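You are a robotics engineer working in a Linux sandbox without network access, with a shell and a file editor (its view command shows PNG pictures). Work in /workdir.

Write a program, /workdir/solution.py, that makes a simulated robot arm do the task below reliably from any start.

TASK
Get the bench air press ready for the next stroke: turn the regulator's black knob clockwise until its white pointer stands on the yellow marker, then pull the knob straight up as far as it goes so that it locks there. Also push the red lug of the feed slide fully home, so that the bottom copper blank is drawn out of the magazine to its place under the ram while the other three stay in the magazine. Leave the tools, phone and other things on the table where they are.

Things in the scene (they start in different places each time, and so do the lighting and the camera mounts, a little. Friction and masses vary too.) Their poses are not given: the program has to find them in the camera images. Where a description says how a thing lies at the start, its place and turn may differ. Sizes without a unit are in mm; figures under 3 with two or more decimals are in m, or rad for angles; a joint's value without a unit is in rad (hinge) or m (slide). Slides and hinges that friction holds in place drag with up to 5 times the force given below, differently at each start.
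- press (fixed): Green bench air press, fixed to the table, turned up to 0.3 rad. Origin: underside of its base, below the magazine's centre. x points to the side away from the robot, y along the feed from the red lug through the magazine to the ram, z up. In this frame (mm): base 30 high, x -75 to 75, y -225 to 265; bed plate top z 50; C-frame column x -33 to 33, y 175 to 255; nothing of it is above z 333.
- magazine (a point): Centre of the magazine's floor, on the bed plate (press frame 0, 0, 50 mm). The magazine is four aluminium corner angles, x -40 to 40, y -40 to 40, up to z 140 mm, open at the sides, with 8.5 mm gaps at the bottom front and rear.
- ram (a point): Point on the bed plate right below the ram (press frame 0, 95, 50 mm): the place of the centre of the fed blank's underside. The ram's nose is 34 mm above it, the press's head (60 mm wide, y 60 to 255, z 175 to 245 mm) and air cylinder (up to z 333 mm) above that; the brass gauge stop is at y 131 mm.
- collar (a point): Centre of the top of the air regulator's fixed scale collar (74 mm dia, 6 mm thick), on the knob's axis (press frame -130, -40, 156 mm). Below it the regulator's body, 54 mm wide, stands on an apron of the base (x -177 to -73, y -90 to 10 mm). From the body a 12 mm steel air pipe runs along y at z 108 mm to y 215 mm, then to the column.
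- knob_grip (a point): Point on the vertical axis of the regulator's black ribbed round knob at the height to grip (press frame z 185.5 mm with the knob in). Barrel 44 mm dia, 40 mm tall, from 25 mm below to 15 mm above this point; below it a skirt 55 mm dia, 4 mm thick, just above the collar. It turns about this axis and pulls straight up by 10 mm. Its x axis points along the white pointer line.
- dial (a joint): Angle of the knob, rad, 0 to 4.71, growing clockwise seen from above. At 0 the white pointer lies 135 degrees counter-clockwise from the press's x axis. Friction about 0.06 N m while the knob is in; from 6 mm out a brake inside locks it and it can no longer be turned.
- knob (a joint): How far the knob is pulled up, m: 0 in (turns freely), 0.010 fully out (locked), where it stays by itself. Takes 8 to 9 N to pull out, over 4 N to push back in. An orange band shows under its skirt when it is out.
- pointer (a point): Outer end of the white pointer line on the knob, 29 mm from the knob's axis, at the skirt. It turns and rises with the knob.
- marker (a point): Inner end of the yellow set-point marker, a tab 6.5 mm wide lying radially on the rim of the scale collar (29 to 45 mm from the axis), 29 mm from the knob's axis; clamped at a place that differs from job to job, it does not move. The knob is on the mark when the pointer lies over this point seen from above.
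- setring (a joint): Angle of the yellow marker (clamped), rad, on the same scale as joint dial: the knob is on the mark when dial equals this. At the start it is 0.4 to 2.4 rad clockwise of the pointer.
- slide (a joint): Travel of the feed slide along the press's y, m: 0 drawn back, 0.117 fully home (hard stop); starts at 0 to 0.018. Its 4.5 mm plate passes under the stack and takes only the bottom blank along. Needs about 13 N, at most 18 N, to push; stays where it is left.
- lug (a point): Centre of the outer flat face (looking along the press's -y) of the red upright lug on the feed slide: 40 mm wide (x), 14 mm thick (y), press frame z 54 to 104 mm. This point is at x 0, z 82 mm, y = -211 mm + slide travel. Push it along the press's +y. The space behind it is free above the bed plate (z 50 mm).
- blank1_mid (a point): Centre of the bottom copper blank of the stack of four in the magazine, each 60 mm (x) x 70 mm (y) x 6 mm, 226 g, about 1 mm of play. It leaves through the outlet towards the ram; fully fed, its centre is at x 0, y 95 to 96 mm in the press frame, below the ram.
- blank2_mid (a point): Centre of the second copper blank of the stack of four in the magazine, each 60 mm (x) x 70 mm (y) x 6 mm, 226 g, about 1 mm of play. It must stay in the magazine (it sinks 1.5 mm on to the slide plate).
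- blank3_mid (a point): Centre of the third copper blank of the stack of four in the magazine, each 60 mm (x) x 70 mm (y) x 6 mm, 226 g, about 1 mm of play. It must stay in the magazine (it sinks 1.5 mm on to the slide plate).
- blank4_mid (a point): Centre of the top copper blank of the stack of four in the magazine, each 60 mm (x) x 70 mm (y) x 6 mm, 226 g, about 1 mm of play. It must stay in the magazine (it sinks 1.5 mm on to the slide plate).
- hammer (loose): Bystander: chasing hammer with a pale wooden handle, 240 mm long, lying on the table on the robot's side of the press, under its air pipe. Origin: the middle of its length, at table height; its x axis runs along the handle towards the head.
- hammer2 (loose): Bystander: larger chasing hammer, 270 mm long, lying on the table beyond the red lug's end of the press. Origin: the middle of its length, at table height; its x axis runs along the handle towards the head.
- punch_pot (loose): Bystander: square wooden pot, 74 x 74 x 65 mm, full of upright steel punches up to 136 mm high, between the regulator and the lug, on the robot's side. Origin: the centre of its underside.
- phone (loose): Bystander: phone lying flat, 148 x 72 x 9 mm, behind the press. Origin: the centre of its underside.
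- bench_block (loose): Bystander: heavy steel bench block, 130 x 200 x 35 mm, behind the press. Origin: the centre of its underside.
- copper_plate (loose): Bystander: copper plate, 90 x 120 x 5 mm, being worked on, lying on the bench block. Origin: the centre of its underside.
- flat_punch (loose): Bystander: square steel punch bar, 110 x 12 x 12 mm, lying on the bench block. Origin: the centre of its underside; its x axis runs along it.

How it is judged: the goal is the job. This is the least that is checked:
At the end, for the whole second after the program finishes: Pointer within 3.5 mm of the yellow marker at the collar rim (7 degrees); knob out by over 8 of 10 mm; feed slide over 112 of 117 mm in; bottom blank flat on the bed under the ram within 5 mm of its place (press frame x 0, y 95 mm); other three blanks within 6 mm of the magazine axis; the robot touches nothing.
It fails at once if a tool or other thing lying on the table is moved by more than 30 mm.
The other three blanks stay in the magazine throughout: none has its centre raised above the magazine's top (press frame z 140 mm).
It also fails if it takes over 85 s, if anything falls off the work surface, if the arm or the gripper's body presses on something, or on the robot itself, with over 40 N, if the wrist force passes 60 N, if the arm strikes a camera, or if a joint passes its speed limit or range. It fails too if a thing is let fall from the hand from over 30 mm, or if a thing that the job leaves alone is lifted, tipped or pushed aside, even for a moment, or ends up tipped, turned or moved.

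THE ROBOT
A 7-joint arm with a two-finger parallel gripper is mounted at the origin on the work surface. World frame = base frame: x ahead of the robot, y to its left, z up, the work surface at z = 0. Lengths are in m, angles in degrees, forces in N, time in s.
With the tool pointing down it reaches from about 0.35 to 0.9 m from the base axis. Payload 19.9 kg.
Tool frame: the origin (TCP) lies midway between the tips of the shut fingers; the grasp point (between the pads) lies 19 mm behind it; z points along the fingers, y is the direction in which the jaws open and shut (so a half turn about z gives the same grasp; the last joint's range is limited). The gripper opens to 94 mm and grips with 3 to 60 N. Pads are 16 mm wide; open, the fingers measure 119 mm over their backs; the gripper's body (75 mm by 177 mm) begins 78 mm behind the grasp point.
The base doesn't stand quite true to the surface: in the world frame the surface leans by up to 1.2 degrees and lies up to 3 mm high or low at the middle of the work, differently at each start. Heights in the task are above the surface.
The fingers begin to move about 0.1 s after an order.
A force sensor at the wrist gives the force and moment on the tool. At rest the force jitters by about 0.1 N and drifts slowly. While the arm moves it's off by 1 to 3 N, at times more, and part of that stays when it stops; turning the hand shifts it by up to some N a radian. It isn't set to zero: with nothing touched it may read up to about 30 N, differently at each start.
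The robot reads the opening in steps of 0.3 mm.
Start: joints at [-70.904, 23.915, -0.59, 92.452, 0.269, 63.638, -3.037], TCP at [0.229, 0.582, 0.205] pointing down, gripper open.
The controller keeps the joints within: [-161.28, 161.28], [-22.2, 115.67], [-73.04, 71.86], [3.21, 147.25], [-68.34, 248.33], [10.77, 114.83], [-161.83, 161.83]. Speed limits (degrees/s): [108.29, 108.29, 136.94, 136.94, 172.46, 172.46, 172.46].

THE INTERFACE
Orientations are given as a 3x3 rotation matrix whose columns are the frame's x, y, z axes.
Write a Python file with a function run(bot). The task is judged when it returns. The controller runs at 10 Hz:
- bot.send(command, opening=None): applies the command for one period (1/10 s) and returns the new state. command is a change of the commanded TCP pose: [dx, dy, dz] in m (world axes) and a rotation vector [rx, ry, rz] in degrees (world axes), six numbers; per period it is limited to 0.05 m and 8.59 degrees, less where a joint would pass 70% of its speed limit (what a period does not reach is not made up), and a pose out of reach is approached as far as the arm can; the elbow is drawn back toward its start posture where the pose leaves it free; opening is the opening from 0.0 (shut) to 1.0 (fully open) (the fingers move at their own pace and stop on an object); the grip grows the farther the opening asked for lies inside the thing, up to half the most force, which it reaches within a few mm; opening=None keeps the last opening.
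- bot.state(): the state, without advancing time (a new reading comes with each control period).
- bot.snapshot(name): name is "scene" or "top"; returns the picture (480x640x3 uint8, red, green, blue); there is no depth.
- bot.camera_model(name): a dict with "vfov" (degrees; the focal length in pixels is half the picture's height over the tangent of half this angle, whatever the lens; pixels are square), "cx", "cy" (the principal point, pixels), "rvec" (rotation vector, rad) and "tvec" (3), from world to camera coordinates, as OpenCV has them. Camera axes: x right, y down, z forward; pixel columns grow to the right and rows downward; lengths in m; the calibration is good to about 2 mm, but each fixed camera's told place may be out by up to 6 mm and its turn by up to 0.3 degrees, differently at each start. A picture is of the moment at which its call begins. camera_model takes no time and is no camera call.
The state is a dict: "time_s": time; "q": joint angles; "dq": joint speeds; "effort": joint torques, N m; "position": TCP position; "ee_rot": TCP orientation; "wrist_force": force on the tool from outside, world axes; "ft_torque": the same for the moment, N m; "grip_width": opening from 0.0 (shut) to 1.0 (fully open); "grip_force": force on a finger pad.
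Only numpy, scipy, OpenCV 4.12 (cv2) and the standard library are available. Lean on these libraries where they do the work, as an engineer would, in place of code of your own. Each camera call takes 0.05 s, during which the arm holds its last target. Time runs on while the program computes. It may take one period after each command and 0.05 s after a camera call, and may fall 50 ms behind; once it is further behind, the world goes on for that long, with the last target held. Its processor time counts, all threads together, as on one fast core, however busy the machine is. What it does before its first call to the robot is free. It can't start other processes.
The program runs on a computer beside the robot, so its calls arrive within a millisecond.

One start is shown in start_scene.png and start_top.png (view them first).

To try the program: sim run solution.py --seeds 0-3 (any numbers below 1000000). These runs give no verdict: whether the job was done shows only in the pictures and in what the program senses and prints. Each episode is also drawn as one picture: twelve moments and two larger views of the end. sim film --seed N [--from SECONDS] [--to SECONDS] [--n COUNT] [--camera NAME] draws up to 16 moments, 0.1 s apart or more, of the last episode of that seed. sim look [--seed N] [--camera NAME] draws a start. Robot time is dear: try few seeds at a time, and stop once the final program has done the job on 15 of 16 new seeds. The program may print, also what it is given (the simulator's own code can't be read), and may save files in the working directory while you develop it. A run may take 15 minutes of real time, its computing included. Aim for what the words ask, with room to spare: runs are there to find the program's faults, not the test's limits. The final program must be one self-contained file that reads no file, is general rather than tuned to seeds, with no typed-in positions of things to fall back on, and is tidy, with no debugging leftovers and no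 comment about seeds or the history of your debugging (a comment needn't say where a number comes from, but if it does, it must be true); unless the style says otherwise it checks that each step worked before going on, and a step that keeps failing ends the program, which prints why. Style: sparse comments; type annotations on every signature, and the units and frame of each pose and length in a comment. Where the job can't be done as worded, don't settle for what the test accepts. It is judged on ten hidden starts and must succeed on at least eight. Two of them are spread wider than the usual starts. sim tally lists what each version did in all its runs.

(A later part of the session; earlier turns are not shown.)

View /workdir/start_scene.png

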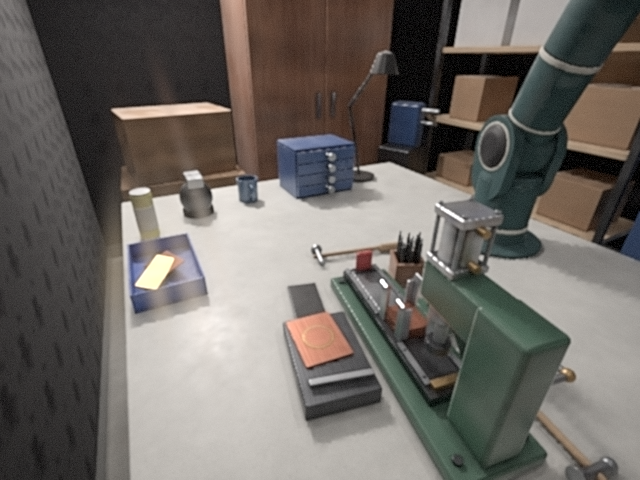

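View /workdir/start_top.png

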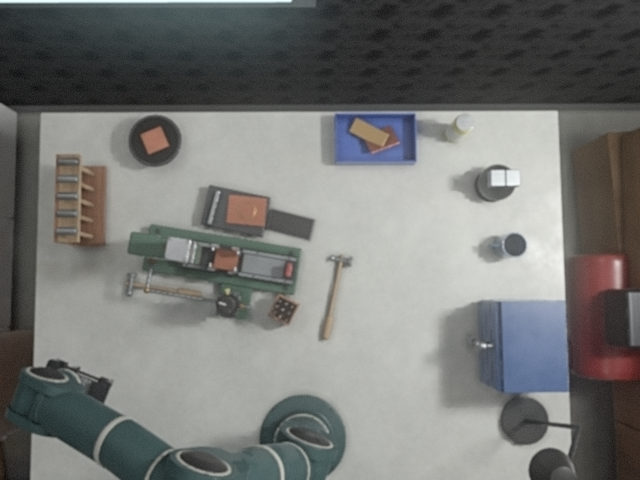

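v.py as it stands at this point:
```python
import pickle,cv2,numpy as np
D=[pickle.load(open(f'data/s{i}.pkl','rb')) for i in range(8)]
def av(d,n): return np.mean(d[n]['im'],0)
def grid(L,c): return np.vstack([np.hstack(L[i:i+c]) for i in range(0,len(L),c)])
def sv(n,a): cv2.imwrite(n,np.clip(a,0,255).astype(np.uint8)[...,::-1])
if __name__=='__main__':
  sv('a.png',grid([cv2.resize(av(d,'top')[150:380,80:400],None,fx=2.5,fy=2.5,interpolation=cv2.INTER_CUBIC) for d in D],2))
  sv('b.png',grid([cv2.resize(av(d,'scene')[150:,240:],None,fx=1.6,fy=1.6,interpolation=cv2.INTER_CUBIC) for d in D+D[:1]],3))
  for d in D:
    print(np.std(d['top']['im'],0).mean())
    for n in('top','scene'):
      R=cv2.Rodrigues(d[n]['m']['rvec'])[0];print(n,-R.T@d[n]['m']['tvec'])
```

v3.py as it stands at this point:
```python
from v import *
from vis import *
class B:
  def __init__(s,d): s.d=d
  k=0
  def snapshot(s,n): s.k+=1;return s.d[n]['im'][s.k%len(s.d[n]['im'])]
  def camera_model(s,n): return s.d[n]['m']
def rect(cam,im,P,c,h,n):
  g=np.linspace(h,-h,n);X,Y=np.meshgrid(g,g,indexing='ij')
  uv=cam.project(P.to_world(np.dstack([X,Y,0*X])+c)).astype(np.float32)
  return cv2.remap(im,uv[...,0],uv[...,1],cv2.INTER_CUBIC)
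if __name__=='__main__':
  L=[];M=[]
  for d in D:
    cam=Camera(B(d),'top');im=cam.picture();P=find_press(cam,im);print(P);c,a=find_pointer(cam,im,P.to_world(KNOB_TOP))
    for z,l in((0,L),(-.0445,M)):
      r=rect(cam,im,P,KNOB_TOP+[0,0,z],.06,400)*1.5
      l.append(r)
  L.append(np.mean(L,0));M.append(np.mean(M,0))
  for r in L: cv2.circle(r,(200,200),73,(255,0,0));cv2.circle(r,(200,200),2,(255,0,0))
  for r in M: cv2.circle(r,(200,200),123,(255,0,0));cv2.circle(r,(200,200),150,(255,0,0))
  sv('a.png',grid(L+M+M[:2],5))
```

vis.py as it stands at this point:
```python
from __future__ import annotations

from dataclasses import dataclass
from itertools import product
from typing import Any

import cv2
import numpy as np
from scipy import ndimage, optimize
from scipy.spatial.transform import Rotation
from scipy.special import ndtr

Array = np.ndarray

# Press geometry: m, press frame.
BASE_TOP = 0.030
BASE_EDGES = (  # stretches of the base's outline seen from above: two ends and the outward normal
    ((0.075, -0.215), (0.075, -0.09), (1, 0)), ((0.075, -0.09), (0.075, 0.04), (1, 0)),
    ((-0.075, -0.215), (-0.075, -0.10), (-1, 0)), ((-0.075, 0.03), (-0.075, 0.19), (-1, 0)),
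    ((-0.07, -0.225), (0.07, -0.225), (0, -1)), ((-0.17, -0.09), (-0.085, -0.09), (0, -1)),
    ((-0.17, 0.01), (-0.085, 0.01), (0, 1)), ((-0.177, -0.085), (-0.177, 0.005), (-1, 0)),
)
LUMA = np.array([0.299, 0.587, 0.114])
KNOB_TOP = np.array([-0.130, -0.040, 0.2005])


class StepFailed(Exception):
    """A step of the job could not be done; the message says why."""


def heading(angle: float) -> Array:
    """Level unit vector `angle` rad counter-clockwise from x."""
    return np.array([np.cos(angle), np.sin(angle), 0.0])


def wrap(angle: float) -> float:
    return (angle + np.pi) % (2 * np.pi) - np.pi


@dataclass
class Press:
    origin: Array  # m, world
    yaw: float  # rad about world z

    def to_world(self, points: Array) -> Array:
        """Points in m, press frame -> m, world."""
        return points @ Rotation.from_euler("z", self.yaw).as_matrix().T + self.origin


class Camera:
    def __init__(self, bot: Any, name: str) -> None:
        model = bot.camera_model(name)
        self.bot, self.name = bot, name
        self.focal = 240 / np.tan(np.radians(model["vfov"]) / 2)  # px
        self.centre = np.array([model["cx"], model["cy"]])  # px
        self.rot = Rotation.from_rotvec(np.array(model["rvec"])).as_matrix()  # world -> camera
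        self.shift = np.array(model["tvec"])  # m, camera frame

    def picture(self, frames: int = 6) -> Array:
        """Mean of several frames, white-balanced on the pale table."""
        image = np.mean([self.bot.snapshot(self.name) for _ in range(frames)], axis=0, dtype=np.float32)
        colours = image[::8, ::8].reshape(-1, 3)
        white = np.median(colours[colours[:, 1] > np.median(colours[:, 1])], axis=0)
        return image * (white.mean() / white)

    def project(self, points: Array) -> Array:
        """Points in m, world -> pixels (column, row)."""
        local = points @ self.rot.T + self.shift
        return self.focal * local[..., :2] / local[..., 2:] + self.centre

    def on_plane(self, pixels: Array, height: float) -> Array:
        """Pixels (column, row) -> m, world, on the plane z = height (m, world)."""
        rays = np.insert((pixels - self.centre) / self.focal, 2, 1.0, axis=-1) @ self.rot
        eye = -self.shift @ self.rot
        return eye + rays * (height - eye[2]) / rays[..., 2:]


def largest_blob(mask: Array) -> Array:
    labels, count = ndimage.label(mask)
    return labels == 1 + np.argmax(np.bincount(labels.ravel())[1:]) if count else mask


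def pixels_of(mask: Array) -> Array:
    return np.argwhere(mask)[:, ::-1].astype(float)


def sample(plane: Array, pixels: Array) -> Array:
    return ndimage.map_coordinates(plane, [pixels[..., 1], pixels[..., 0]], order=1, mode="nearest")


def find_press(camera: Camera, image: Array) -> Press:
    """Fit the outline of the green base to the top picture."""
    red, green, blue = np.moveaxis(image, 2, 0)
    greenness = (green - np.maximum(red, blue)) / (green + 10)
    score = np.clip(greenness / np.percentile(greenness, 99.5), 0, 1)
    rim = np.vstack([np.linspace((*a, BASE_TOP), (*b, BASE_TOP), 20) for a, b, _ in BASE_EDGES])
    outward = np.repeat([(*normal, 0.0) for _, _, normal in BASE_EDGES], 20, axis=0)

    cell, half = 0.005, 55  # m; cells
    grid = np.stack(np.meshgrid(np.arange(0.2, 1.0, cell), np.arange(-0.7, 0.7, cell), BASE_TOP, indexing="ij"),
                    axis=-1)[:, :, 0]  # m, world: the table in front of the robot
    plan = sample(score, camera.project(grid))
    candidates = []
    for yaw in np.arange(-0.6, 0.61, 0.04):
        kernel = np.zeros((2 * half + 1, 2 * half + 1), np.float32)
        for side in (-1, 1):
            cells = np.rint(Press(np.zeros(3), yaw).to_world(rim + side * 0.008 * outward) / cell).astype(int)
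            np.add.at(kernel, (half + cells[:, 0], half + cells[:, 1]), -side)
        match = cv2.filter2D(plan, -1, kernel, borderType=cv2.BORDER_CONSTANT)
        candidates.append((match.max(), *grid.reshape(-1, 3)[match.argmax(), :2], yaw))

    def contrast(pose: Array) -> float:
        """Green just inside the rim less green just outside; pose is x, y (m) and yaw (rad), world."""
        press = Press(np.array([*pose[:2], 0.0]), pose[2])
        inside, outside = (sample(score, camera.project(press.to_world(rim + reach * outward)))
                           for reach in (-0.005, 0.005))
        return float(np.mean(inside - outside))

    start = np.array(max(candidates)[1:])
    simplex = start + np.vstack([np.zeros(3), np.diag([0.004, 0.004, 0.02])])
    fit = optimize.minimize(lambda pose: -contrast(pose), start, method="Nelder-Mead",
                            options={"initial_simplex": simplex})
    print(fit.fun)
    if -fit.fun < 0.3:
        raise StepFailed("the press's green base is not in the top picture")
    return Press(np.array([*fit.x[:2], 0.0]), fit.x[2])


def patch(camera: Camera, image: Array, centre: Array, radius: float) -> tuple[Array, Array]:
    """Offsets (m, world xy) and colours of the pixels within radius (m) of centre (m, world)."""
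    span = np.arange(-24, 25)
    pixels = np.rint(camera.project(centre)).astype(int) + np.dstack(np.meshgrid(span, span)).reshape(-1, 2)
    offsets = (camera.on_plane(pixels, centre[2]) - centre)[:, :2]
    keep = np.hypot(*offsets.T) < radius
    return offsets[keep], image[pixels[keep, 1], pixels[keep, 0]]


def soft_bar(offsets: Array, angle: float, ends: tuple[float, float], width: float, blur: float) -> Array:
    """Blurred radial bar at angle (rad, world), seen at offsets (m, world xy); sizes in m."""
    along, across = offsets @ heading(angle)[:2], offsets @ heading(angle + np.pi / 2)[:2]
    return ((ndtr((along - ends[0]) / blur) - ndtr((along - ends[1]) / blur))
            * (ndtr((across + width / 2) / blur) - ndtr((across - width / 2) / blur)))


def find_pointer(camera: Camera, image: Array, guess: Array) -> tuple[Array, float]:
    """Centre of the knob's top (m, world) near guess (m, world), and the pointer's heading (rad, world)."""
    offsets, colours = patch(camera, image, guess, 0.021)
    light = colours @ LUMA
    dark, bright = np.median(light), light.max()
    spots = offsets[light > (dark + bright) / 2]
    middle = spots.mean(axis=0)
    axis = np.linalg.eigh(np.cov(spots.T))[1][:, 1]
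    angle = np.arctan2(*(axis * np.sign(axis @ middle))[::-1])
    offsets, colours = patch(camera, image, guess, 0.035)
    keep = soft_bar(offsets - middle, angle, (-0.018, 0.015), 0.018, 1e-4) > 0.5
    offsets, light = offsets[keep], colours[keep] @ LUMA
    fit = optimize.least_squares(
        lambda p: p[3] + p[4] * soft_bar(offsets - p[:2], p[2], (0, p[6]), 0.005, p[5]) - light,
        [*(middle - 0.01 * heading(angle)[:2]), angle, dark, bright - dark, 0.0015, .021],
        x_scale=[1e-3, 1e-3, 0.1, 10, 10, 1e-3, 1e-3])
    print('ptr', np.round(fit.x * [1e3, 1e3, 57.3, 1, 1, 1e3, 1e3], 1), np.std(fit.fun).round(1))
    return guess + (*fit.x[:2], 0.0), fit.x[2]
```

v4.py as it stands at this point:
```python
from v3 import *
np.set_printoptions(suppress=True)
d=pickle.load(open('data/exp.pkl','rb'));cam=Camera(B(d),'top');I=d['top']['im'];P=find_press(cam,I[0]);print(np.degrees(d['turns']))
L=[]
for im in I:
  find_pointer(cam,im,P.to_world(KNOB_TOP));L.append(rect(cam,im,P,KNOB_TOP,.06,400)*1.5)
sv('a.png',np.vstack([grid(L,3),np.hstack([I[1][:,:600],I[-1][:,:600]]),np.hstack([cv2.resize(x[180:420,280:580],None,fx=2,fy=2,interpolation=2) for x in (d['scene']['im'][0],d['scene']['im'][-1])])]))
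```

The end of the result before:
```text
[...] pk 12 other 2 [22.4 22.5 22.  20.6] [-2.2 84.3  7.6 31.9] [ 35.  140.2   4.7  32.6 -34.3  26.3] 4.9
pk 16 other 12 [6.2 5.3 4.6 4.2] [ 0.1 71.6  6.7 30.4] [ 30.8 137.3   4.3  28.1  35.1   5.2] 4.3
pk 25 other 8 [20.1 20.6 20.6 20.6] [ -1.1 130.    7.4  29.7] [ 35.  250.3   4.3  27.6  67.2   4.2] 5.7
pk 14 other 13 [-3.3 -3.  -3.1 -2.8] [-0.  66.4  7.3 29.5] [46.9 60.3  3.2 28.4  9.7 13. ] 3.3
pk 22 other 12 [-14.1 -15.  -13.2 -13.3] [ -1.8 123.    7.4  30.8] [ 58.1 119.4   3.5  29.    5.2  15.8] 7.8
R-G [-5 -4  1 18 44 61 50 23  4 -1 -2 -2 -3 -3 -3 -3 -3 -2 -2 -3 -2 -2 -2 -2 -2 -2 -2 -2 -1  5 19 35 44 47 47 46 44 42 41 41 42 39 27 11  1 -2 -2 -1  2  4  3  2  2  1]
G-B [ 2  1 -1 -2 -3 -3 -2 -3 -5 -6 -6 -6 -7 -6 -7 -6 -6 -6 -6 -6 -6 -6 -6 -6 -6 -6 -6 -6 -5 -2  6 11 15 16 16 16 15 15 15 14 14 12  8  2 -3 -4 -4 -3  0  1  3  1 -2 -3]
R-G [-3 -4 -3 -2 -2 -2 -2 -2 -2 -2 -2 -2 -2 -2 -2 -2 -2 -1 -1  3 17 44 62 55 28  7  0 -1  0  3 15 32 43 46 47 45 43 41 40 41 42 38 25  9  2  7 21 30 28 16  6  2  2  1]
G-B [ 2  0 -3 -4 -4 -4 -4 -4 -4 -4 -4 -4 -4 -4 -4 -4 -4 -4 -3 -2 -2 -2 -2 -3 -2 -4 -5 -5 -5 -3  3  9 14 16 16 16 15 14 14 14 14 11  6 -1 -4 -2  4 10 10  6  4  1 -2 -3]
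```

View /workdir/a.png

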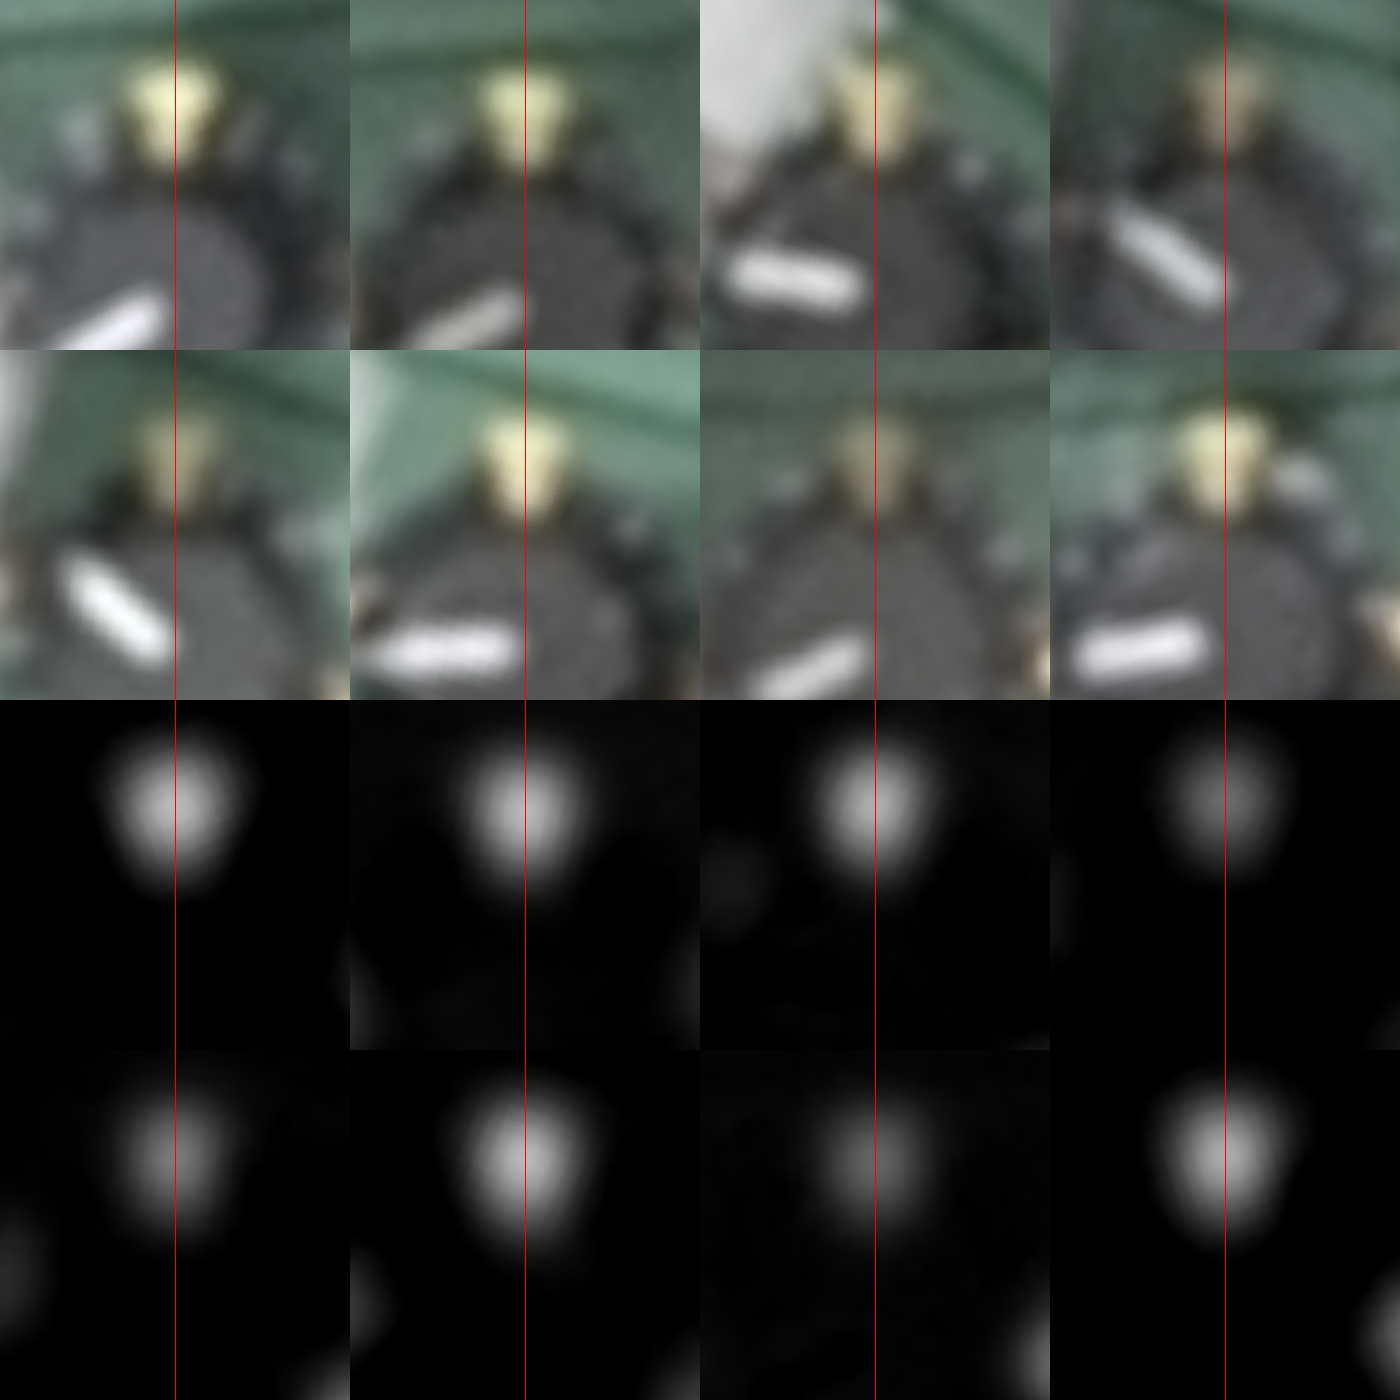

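```bash
cd /workdir; cat > solution.py <<'E'
"""Set and lock the air press's regulator, then push its feed slide home.

The top camera finds the press and reads the dial; touch on the knob removes the camera's offset.
Headings and yaws are counter-clockwise about z, seen from above.
"""
from typing import Any, NamedTuple, Optional

import cv2
import numpy as np
from scipy import ndimage, optimize
from scipy.spatial.transform import Rotation
from scipy.special import ndtr

Array = np.ndarray

# Places: m, press frame.
BASE_TOP = 0.030
BASE_EDGES = (  # stretches of the base's outline: two ends (x, y) and the outward normal
    ((0.075, -0.215), (0.075, -0.090), (1, 0)),
    ((0.075, -0.090), (0.075, 0.040), (1, 0)),
    ((-0.075, -0.215), (-0.075, -0.100), (-1, 0)),
    ((-0.075, 0.030), (-0.075, 0.190), (-1, 0)),
    ((-0.070, -0.225), (0.070, -0.225), (0, -1)),
    ((-0.170, -0.090), (-0.085, -0.090), (0, -1)),
    ((-0.170, 0.010), (-0.085, 0.010), (0, 1)),
    ((-0.177, -0.085), (-0.177, 0.005), (-1, 0)),
)
KNOB_TOP = np.array([-0.130, -0.040, 0.2005])
LUG_TOP_HOME = np.array([0.0, -0.087, 0.104])
FED_BLANK_TOP = np.array([0.0, 0.095, 0.056])
PUSH_START = np.array([0.0, -0.238, 0.072])  # TCP behind the drawn-back lug
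PUSH_HOME = np.array([0.0, -0.102, 0.072])  # TCP with the slide home
LOOKOUT = np.array([-0.030, -0.300, 0.250])  # TCP with the arm out of the top camera's way

# Lengths: m.
KNOB_DIAMETER = 0.044
KNOB_STROKE = 0.010
MARKER_DEPTH = 0.0445  # below the knob's top
GRIP_DEPTH = 0.032  # TCP below the knob's top
HOVER = 0.035  # TCP above the knob's top
TRANSIT_HEIGHT = 0.400  # world z, clear of the whole press
FULL_GAP = 0.094
CLEAR_GAP = 0.064

AIM_TOLERANCE = np.radians(3.0)
FINAL_TOLERANCE = np.radians(5.0)
FORCE_CAP = 42.0  # N
GIVE = 4e-5  # m the tool yields per N and period
TRIES = 3

UP = np.array([0.0, 0.0, 1.0])
STILL = np.zeros(3)
LUMA = np.array([0.299, 0.587, 0.114])
YELLOW = np.array([0.5, 0.5, -1.0])
RED_NOT_COPPER = np.array([1.0, -3.0, 2.0])


class StepFailed(Exception):
    """A step of the job could not be done; the message says why."""


def heading(angle: float) -> Array:
    """Level unit vector at angle (rad) from x."""
    return np.array([np.cos(angle), np.sin(angle), 0.0])


def bearing(vector: Array) -> float:
    """Heading (rad) of a vector, in the vector's frame."""
    return float(np.arctan2(vector[1], vector[0]))


class Press(NamedTuple):
    origin: Array  # m, world
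    yaw: float  # rad, world

    def to_world(self, points: Array) -> Array:
        """Points in m, press frame -> m, world."""
        return points @ Rotation.from_euler("z", self.yaw).as_matrix().T + self.origin


class Camera:
    def __init__(self, bot: Any, name: str) -> None:
        model = bot.camera_model(name)
        self.bot, self.name = bot, name
        self.focal = 240 / np.tan(np.radians(model["vfov"]) / 2)  # px
        self.centre = np.array([model["cx"], model["cy"]])  # px
        self.rot = Rotation.from_rotvec(np.array(model["rvec"])).as_matrix()  # world -> camera
        self.shift = np.array(model["tvec"])  # m, camera frame

    def picture(self) -> Array:
        """Mean of several frames, white-balanced on the pale table."""
        image = np.mean([self.bot.snapshot(self.name) for _ in range(5)], axis=0, dtype=np.float32)
        colours = image[::8, ::8].reshape(-1, 3)
        white = np.median(colours[colours[:, 1] >= np.median(colours[:, 1])], axis=0)
        return image * (white.mean() / white)

    def project(self, points: Array) -> Array:
        """Points in m, world -> pixels (column, row)."""
        local = points @ self.rot.T + self.shift
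        return self.focal * local[..., :2] / local[..., 2:] + self.centre

    def sample(self, channel: Array, points: Array) -> Array:
        """Values of a one-channel picture at points (m, world)."""
        pixels = self.project(points)
        return ndimage.map_coordinates(channel, [pixels[..., 1], pixels[..., 0]], order=1, mode="nearest")

    def patch(self, image: Array, centre: Array) -> tuple[Array, Array]:
        """Offsets (m, world xy) and colours of the pixels around centre (m, world), in its level plane."""
        span = np.arange(-20, 21)
        pixels = np.rint(self.project(centre)).astype(int) + np.dstack(np.meshgrid(span, span)).reshape(-1, 2)
        rays = np.insert((pixels - self.centre) / self.focal, 2, 1.0, axis=1) @ self.rot
        eye = -self.shift @ self.rot - centre
        return (eye - rays * eye[2] / rays[:, 2:])[:, :2], image[pixels[:, 1], pixels[:, 0]]


def find_press(camera: Camera, image: Array) -> Press:
    """Fit the outline of the green base to the top picture."""
    red, green, blue = np.moveaxis(image, 2, 0)
    greenness = (green - np.maximum(red, blue)) / (green + 10)
    score = np.clip(greenness / np.percentile(greenness, 99.5), 0, 1).astype(np.float32)
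    rim = np.vstack([np.linspace((*a, BASE_TOP), (*b, BASE_TOP), 20) for a, b, _ in BASE_EDGES])
    outward = np.repeat([(*normal, 0.0) for _, _, normal in BASE_EDGES], 20, axis=0)

    cell, half = 0.005, 55  # m; cells
    x, y = np.mgrid[0.2:1.0:cell, -0.7:0.7:cell]  # m, world: the table within reach
    plan = camera.sample(score, np.dstack([x, y, np.full_like(x, BASE_TOP)]))
    candidates = []
    for yaw in np.arange(-0.6, 0.61, 0.04):
        kernel = np.zeros((2 * half + 1, 2 * half + 1), np.float32)
        for side in (-1, 1):
            cells = np.rint(Press(STILL, yaw).to_world(rim + side * 0.008 * outward) / cell).astype(int)
            np.add.at(kernel, (half + cells[:, 0], half + cells[:, 1]), -side)
        match = cv2.filter2D(plan, -1, kernel, borderType=cv2.BORDER_CONSTANT)
        candidates.append((match.max(), x.flat[match.argmax()], y.flat[match.argmax()], yaw))

    def misfit(pose: Array) -> float:
        """Green 5 mm outside the rim less green 5 mm inside; pose is x, y (m) and yaw (rad), world."""
        press = Press(np.array([*pose[:2], 0.0]), pose[2])
        inside, outside = (camera.sample(score, press.to_world(rim + d * outward)) for d in (-0.005, 0.005))
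        return float(np.mean(outside - inside))

    start = np.array(max(candidates)[1:])
    simplex = start + np.vstack([STILL, np.diag([0.004, 0.004, 0.02])])
    fit = optimize.minimize(misfit, start, method="Nelder-Mead", options={"initial_simplex": simplex})
    if fit.fun > -0.25:
        raise StepFailed("the press's green base is not in the top picture")
    return Press(np.array([*fit.x[:2], 0.0]), float(fit.x[2]))


def bar(offsets: Array, angle: float, start: float, end: float, width: float, blur: float = 1e-6) -> Array:
    """Share of a blurred radial bar at angle (rad, world) seen at offsets (m, world xy); sizes in m."""
    along, across = offsets @ heading(angle)[:2], offsets @ heading(angle + np.pi / 2)[:2]
    return ((ndtr((along - start) / blur) - ndtr((along - end) / blur))
            * (ndtr((across + width / 2) / blur) - ndtr((across - width / 2) / blur)))


def find_pointer(camera: Camera, image: Array, guess: Array) -> tuple[Array, float]:
    """Centre of the knob's top (m, world) near guess (m, world), and the pointer's heading (rad, world)."""
    offsets, colours = camera.patch(image, guess)
    light = colours @ LUMA
    on_knob = np.hypot(*offsets.T) < KNOB_DIAMETER / 2
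    dark, bright = np.median(light[on_knob]), light[on_knob].max()
    spots = offsets[on_knob & (light > (dark + bright) / 2)]
    if len(spots) < 6 or bright < 1.4 * dark:
        raise StepFailed("the white pointer is not visible")
    middle = spots.mean(axis=0)
    axis = np.linalg.eigh(np.cov(spots.T))[1][:, 1]
    axis *= np.sign(axis @ middle)
    near = bar(offsets - middle, bearing(axis), -0.018, 0.015, 0.018) > 0.5

    def misfit(values: Array) -> Array:
        x, y, angle, length, blur, ground, gain = values  # m, rad (world) and grey levels
        return ground + gain * bar(offsets[near] - (x, y), angle, 0.0, length, 0.005, blur) - light[near]

    start = [*(middle - 0.011 * axis), bearing(axis), 0.022, 0.003, dark, bright]
    x, y, angle, length = optimize.least_squares(misfit, start, x_scale="jac").x[:4]
    if np.hypot(x, y) > 0.009 or not 0.016 < length < 0.034:
        raise StepFailed("the light patch on the knob is not shaped like the pointer")
    return guess + (x, y, 0.0), float(angle)


def find_marker(camera: Camera, image: Array, collar: Array, pointer: float, press_yaw: float) -> Array:
    """Middle of the marker (m, world), from the collar's centre (m, world) and headings (rad, world)."""
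    angles = pointer - np.arange(0.25, 2.6, 0.02)
    ring = np.array([collar + 0.035 * heading(angle) for angle in angles])
    yellowness = camera.sample(image @ YELLOW, ring)
    yellowness -= np.percentile(yellowness, 25)
    by_brass_fitting = np.abs(np.cos(angles - press_yaw)) < 0.4
    best = np.argmax(yellowness * np.where(by_brass_fitting, 0.3, 1.0))
    if yellowness[best] < 4:
        raise StepFailed("the yellow marker is not visible")
    offsets, colours = camera.patch(image, collar)

    def misfit(values: Array, near: Array, channel: Array) -> Array:
        angle, inner, blur, ground, gain = values  # rad (world), m and grey levels
        tab = bar(offsets[near], angle, inner, inner + 0.016, 0.0065, blur)
        return ground + gain * tab - colours[near] @ channel

    # Colour shows the whole tab; brightness is sharper but clean only over the black collar. Windows in m.
    whole_tab = bar(offsets, angles[best], 0.024, 0.054, 0.030) > 0.5
    over_collar = bar(offsets, angles[best], 0.025, 0.036, 0.018) > 0.5
    start = [angles[best], 0.029, 0.004, 20.0, 100.0]
    by_colour, by_light = (optimize.least_squares(misfit, start, x_scale="jac", args=args).x[0]
                           for args in ((whole_tab, YELLOW), (over_collar, LUMA)))
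    angle = (by_colour + by_light) / 2 if abs(by_colour - by_light) < 0.08 else by_colour
    return collar + 0.037 * heading(angle)


class Dial:
    """The regulator's dial as the top camera sees it."""

    def __init__(self, camera: Camera, image: Array, press: Press) -> None:
        self.camera = camera
        self.top, pointer = find_pointer(camera, image, press.to_world(KNOB_TOP))  # m, rad, world
        self.marker = find_marker(camera, image, self.top - MARKER_DEPTH * UP, pointer, press.yaw)  # m, world

    def turn_left(self, image: Array, lift: float = 0.0) -> float:
        """Clockwise turn (rad) from pointer to marker, with the knob pulled up by lift (m)."""
        centre, pointer = find_pointer(self.camera, image, self.top + lift * UP)
        return bearing(heading(pointer - bearing(self.marker - centre)))


def lug_is_home(camera: Camera, image: Array, press: Press) -> bool:
    offsets, colours = camera.patch(image, press.to_world(LUG_TOP_HOME))
    redness = colours @ RED_NOT_COPPER
    if redness.max() < 25:
        return False
    middle = offsets[redness > 0.6 * redness.max()].mean(axis=0)  # m, world xy
    return bool(abs(middle @ heading(press.yaw + np.pi / 2)[:2]) < 0.006)


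def copper_under_ram(camera: Camera, image: Array, press: Press) -> float:
    """Share of the fed blank's place that looks like copper."""
    x, y = np.mgrid[-0.030:0.030:0.003, -0.035:0.035:0.003]  # m, press frame
    redness = (image[..., 0] - image[..., 1]) / (image[..., 0] + 20)
    place = press.to_world(FED_BLANK_TOP + np.dstack([x, y, np.zeros_like(x)]))
    return float(np.mean(camera.sample(redness, place) > 0.12))


class Arm:
    """The arm with its tool pointing down."""

    def __init__(self, bot: Any) -> None:
        self.bot = bot
        self.state = bot.state()
        self.zero = np.array(self.state["wrist_force"])  # N, world

    @property
    def position(self) -> Array:  # TCP, m, world
        return np.array(self.state["position"])

    @property
    def yaw(self) -> float:  # heading of the jaw axis, rad, world
        return bearing(np.array(self.state["ee_rot"])[:, 1])

    @property
    def force(self) -> Array:  # on the tool, N, world
        return self.state["wrist_force"] - self.zero

    @property
    def gap(self) -> float:  # between the pads, m
        return self.state["grip_width"] * FULL_GAP

    def step(self, shift: Array = STILL, turn: float = 0.0, gap: Optional[float] = None) -> None:
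        """One period: shift in m, world; turn in rad about world z; gap in m."""
        self.state = self.bot.send([*shift, 0.0, 0.0, np.degrees(turn)], None if gap is None else gap / FULL_GAP)

    def tare(self) -> None:
        readings = []
        for _ in range(3):
            self.step()
            readings.append(self.state["wrist_force"])
        self.zero = np.mean(readings, axis=0)

    def set_gap(self, gap: float) -> None:
        """Bring the free fingers to gap (m)."""
        for _ in range(25):
            self.step(gap=gap)
            if abs(self.gap - gap) < 0.002:
                return
        raise StepFailed("the fingers are blocked")

    def move(self, goal: Array, yaw: Optional[float] = None, gap: Optional[float] = None,
             speed: float = 0.3) -> None:
        """Straight through free space to goal (m, world) and yaw (rad, world); gap in m, top speed in m/s."""
        for _ in range(TRIES):
            shift, turn = goal - self.position, 0.0 if yaw is None else yaw - self.yaw
            start_force = self.force
            for share in ease(max(np.linalg.norm(shift) / speed, abs(turn) / 1.3)):
                self.step(share * shift, share * turn, gap)
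                if min(np.linalg.norm(self.force), np.linalg.norm(self.force - start_force)) > 15:
                    self.step(-share * shift, -share * turn)
                    raise StepFailed(f"the hand met something at {self.position.round(3)} m")
            self.step()
            self.step()
            if np.linalg.norm(goal - self.position) < 0.002 and (yaw is None or abs(yaw - self.yaw) < 0.02):
                return
        raise StepFailed(f"the hand cannot reach {goal.round(3)} m")

    def drive_to_stop(self, direction: Array, near: float, far: float, stride: float, creep: float) -> bool:
        """Drive along direction (world), yielding sideways; was there a hard stop between near and far (m)?

        The hand advances by stride (m) a period up to near, then by creep (m), and ends nearly unloaded.
        """
        start, drag, stopped = self.position, 8.0, False
        for _ in range(150):
            travel, load = (self.position - start) @ direction, -self.force @ direction  # m; N
            if np.linalg.norm(self.force) > FORCE_CAP or (travel > near and load > drag + 10) or travel > far:
                stopped = near < travel < far
                break
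            if travel < near:
                drag = max(drag, load)
            advance = stride if travel + stride < near and load < 24 else creep
            self.step(advance * direction + GIVE * (self.force + load * direction))
        for _ in range(15):
            if -self.force @ direction < 4:
                break
            self.step(GIVE * self.force)
        return bool(stopped)


def ease(seconds: float) -> Array:
    """Per-period shares of a smooth move that would take seconds at its top speed."""
    t = np.linspace(0, 1, max(4, int(np.ceil(15 * seconds))) + 1)
    return np.diff(t * t * (3 - 2 * t))


class Knob:
    """The regulator's knob as the hand feels it."""

    def __init__(self, arm: Arm, top: Array) -> None:
        self.arm = arm
        self.top = top.copy()  # centre of the top face with the knob in, m, world

    def locate(self, grip_yaw: float) -> None:
        """Touch the top, then pinch across the coming grip at grip_yaw (rad, world)."""
        arm = self.arm
        arm.move(np.array([*arm.position[:2], TRANSIT_HEIGHT]))
        arm.move(np.array([*self.top[:2], TRANSIT_HEIGHT]), grip_yaw - np.pi / 2, gap=0.0)
        arm.move(self.top + 0.015 * UP, speed=0.2)
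        arm.tare()
        for _ in range(40):
            arm.step(-0.0007 * UP)
            if arm.force[2] > 3:
                break
        else:
            raise StepFailed("the knob's top is not where the camera saw it")
        self.top[2] = arm.position[2]
        arm.move(self.top + 0.010 * UP)
        arm.set_gap(0.088)
        arm.move(self.top - GRIP_DEPTH * UP, speed=0.06)
        self.grip()
        arm.set_gap(CLEAR_GAP + 0.020)
        arm.move(self.top - GRIP_DEPTH * UP, grip_yaw)

    def grip(self) -> None:
        """Close on the barrel, centring the hand on it along the jaw axis."""
        arm = self.arm
        arm.tare()
        jaw_axis = heading(arm.yaw)
        for gap in np.arange(arm.gap, KNOB_DIAMETER, -0.0025):  # m
            arm.step(gap=gap)
            if abs(arm.force @ jaw_axis) > 2:
                offset = np.sign(arm.force @ jaw_axis) * (arm.gap - KNOB_DIAMETER) / 2  # m
                arm.move(arm.position + offset * jaw_axis, gap=arm.gap)
        for period in range(15):
            arm.step(GIVE * arm.force, gap=KNOB_DIAMETER - min(0.002 * period, 0.010))
            if period > 4 and np.linalg.norm(arm.force) < 1.5:
                break
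        if abs(arm.gap - KNOB_DIAMETER) > 0.006 or arm.state["grip_force"] < 15:
            raise StepFailed(f"no firm grip on the knob (fingers {arm.gap * 1000:.0f} mm apart)")
        self.top[:2] = arm.position[:2]

    def regrip(self, yaw: float) -> None:
        """Come back from the lookout and grip at yaw (rad, world)."""
        self.arm.move(self.top + HOVER * UP, yaw, CLEAR_GAP)
        self.arm.move(self.top - GRIP_DEPTH * UP, speed=0.12)
        self.grip()

    def grip_yaw(self, turn: float) -> float:
        """Yaw (rad, world) that centres a clockwise turn (rad) in the last joint's range."""
        return bearing(self.top) + turn / 2

    def turn(self, angle: float) -> None:
        """Turn the held knob clockwise by angle (rad)."""
        for share in ease(abs(angle) / 0.9):
            self.arm.step(GIVE / 2 * self.arm.force, -share * angle)
            if np.linalg.norm(self.arm.force) > FORCE_CAP:
                raise StepFailed("the knob binds while turning")
        self.arm.step()
        self.arm.step()
        self.top[:2] = self.arm.position[:2]

    def pull(self) -> None:
        """Pull the held knob up to its stop; if that is not met, push it back in and take a new grip."""
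        for _ in range(TRIES):
            if self.arm.drive_to_stop(UP, KNOB_STROKE - 0.001, KNOB_STROKE + 0.008, 0.0007, 0.0004):
                return
            self.arm.drive_to_stop(-UP, 0.0, KNOB_STROKE, 0.0005, 0.0005)
            self.arm.set_gap(CLEAR_GAP)
            self.arm.move(self.top - GRIP_DEPTH * UP, speed=0.06)
            self.grip()
        raise StepFailed("the knob does not come up to its stop")

    def release(self) -> None:
        self.arm.set_gap(CLEAR_GAP)
        self.arm.move(self.top + HOVER * UP, speed=0.2)


def set_regulator(knob: Knob, dial: Dial, turn: float, lookout: Array) -> None:
    """Turn clockwise by turn (rad), check from lookout (m, world) and trim, then lock the knob."""
    knob.locate(knob.grip_yaw(turn))
    knob.grip()
    knob.turn(turn)
    for _ in range(TRIES):
        knob.release()
        knob.arm.move(lookout, bearing(lookout))
        turn = dial.turn_left(dial.camera.picture())
        knob.regrip(knob.grip_yaw(turn))
        knob.turn(turn)
        if abs(turn) < AIM_TOLERANCE:
            knob.pull()
            knob.release()
            return
    raise StepFailed(f"the pointer keeps missing the marker, last by {np.degrees(turn):.1f} degrees")


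def feed_blank(arm: Arm, camera: Camera, seen: Press, felt: Press) -> None:
    """Push the lug home with the side of the shut fingers; seen is the camera's press pose, felt the hand's."""
    feed = heading(felt.yaw + np.pi / 2)
    start, lookout = felt.to_world(PUSH_START), felt.to_world(LOOKOUT)  # m, world
    stroke = PUSH_HOME[1] - PUSH_START[1]  # m
    for _ in range(TRIES):
        arm.move(np.array([*start[:2], lookout[2]]), felt.yaw)
        arm.set_gap(0.0)
        arm.move(start, speed=0.2)
        arm.tare()
        stopped = arm.drive_to_stop(feed, stroke - 0.007, stroke + 0.010, 0.003, 0.0008)
        arm.move(arm.position - 0.020 * feed, speed=0.06)
        arm.move(np.array([*arm.position[:2], lookout[2]]))
        arm.move(lookout)
        if stopped and lug_is_home(camera, camera.picture(), seen):
            return
    raise StepFailed("the feed slide does not go fully home")


def prepare_press(bot: Any, arm: Arm) -> None:
    top, scene = Camera(bot, "top"), Camera(bot, "scene")
    image = top.picture()
    seen = find_press(top, image)
    dial = Dial(top, image, seen)
    bare = copper_under_ram(top, image, seen) + copper_under_ram(scene, scene.picture(), seen)

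    knob = Knob(arm, dial.top)
    set_regulator(knob, dial, dial.turn_left(image), seen.to_world(LOOKOUT))
    felt = Press(seen.origin + knob.top - dial.top, seen.yaw)
    feed_blank(arm, top, seen, felt)

    image = top.picture()
    miss = dial.turn_left(image, KNOB_STROKE)  # rad
    if abs(miss) > FINAL_TOLERANCE:
        raise StepFailed(f"the knob locked {np.degrees(miss):.1f} degrees off the marker")
    if copper_under_ram(top, image, seen) + copper_under_ram(scene, scene.picture(), seen) < bare + 0.05:
        raise StepFailed("the slide is home but no blank shows under the ram")
    print(f"Press ready: knob locked {np.degrees(miss):+.1f} degrees from the marker, slide home, blank fed.")


def run(bot: Any) -> None:
    arm = Arm(bot)
    try:
        prepare_press(bot, arm)
    except StepFailed as reason:
        print(f"Stopped: {reason}.")
E
sed -i 's/turn_left/turn_needed/g' solution.py
cat > dev_tail.py <<'E'

import pickle
_pics=[];_log=[]
def _wrap(o,n,show=True):
    f=getattr(o,n) if not isinstance(o,dict) else o[n]
    def g(*a,**k):
        _log.append('>> '+n); r=f(*a,**k); _log.append('<< '+n)
        if n=='picture': _pics.append((a[0].name,r))
        elif n=='turn_needed': print(n,np.degrees(r).round(1))
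        elif n in('grip','turn'): print(n,(a[0].top*1e3).round(1),'t',a[0].arm.state['time_s'])
        elif show: print(n,r)
        return r
    if isinstance(o,dict): o[n]=g
    else: setattr(o,n,g)
for o,n in((Camera,'picture'),(Dial,'turn_needed'),(Knob,'grip'),(Knob,'turn'),(Arm,'drive_to_stop'),(globals(),'lug_is_home'),(globals(),'copper_under_ram'),(globals(),'find_press'),(globals(),'find_pointer')): _wrap(o,n)
_s=Arm.step
def _step(s,*a,**k):
    _s(s,*a,**k); _log.append('%.1f %s y%.1f F%s g%.1f %.0f'%(s.state['time_s'],(s.position*1e3).round(1),np.degrees(s.yaw),s.force.round(1),s.gap*1e3,s.state['grip_force']))
Arm.step=_step
_ki=Knob.__init__;_K=[]
def _init(s,a,t): _ki(s,a,t+OFFSET);_K.append(s)
Knob.__init__=_init
_run=run
def run(bot):
    np.set_printoptions(suppress=True)
    _run(bot)
    k='%.5f'%bot.camera_model('top')['tvec'][0];print(k,bot.state()['time_s'])
    K=_K[0];arm=K.arm;arm.move(K.top+.035*UP,gap=0);arm.move(K.top+.013*UP,speed=.05);arm.tare()
    for i in range(40):
        arm.step(-.0002*UP)
        if arm.force[2]>1.2:break
    print('knob out mm',((arm.position-K.top)[2]*1e3).round(2))
    open('/workdir/data/log%s.txt'%k,'w').write('\n'.join(_log))
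    pickle.dump({n:dict(m=bot.camera_model(n),im=[i for m,i in _pics if m==n]) for n in('top','scene')},open('/workdir/data/run%s.pkl'%k,'wb'))
E
(cat solution.py; echo "OFFSET=0"; cat dev_tail.py) > dev.py
cat > v6.py <<'E'
from v import *
from v3 import B
from solution import *
for d in D:
  c=Camera(B(d),'top');im=c.picture();P=find_press(c,im);dl=Dial(c,im,P);print(np.degrees([bearing(dl.marker-dl.top),dl.turn_needed(im)]).round(1),lug_is_home(c,im,P))
E
python3 v6.py && sim run dev.py --seeds 3-4
```

```text
[-20.9 122. ] False
[ 11.8 119.3] False
[22.9 80.5] False
[22.3 52.8] False
[ 5.3 48.2] False
[20.6 93.7] False
[ -3.  117.7] False
[-14.   97.6] False
seed 3: ran (57.4 s, 0.1 s of it while the program computed)
  peaks (forces smoothed over 0.04 s; joint_speed as a share of its limit): {'wrist_N': 21.25, 'joint_speed': 0.4}
  printed:
    find_press Press(origin=array([ 0.57769263, -0.00559476,  0.        ]), yaw=0.03789717659269548)
    find_pointer (array([ 0.44610049, -0.05156927,  0.2005    ]), 1.3123243724504647)
    copper_under_ram 0.0
    copper_under_ram 0.08958333333333333
    find_pointer (array([ 0.44610049, -0.05156926,  0.2005    ]), 1.3123243559405178)
    turn_needed 52.9
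    grip [443.8 -45.1 194.9] t 17.2
    grip [447.9 -43.7 194.9] t 23.2
    turn [447.7 -43.5 194.9] t 25.0
    find_pointer (array([ 0.44491655, -0.0502021 ,  0.2005    ]), 0.3336008938588579)
    turn_needed -0.5
    grip [447.9 -43.  194.9] t 33.65
    turn [447.9 -43.  194.9] t 34.25
    drive_to_stop True
    drive_to_stop True
    lug_is_home True
    find_pointer (array([ 0.44501251, -0.05007736,  0.2105    ]), 0.33473675600962405)
    turn_needed -0.4
    copper_under_ram 0.15416666666666667
    copper_under_ram 0.74375
    Press ready: knob locked -0.4 degrees from the marker, slide home, blank fed.
    -0.04884 51.9
    knob out mm 10.21
seed 4: ran (55.17 s, 0.07 s of it while the program computed)
  peaks (forces smoothed over 0.04 s; joint_speed as a share of its limit): {'wrist_N': 19.92, 'joint_speed': 0.41}
  printed:
    find_press Press(origin=array([0.57608098, 0.03766002, 0.        ]), yaw=-0.2601726803252719)
    find_pointer (array([0.44006092, 0.03119323, 0.2005    ]), 0.9302573048214771)
    copper_under_ram 0.0
    copper_under_ram 0.0
    find_pointer (array([0.44014116, 0.03131117, 0.2005    ]), 0.9295084620627845)
    turn_needed 48.1
    grip [441.5  28.5 205.5] t 15.775
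    grip [443.6  29.7 205.5] t 22.675
    turn [443.7  29.7 205.5] t 24.275
    find_pointer (array([0.4390988, 0.0321924, 0.2005   ]), 0.07115753016540169)
    turn_needed 0.4
    grip [443.7  30.4 205.5] t 31.825
    turn [443.8  30.4 205.5] t 32.425
    drive_to_stop True
    drive_to_stop True
    lug_is_home True
    find_pointer (array([0.43911647, 0.0324775 , 0.2105    ]), 0.044150214757903275)
    turn_needed -0.7
    copper_under_ram 0.13958333333333334
    copper_under_ram 0.50625
    Press ready: knob locked -0.7 degrees from the marker, slide home, blank fed.
    -0.02324 49.575
    knob out mm 10.09
seed 3 drawn, picture: /workdir/pics/film_11_3.png
seed 4 drawn, picture: /workdir/pics/film_11_4.png
2 run
```

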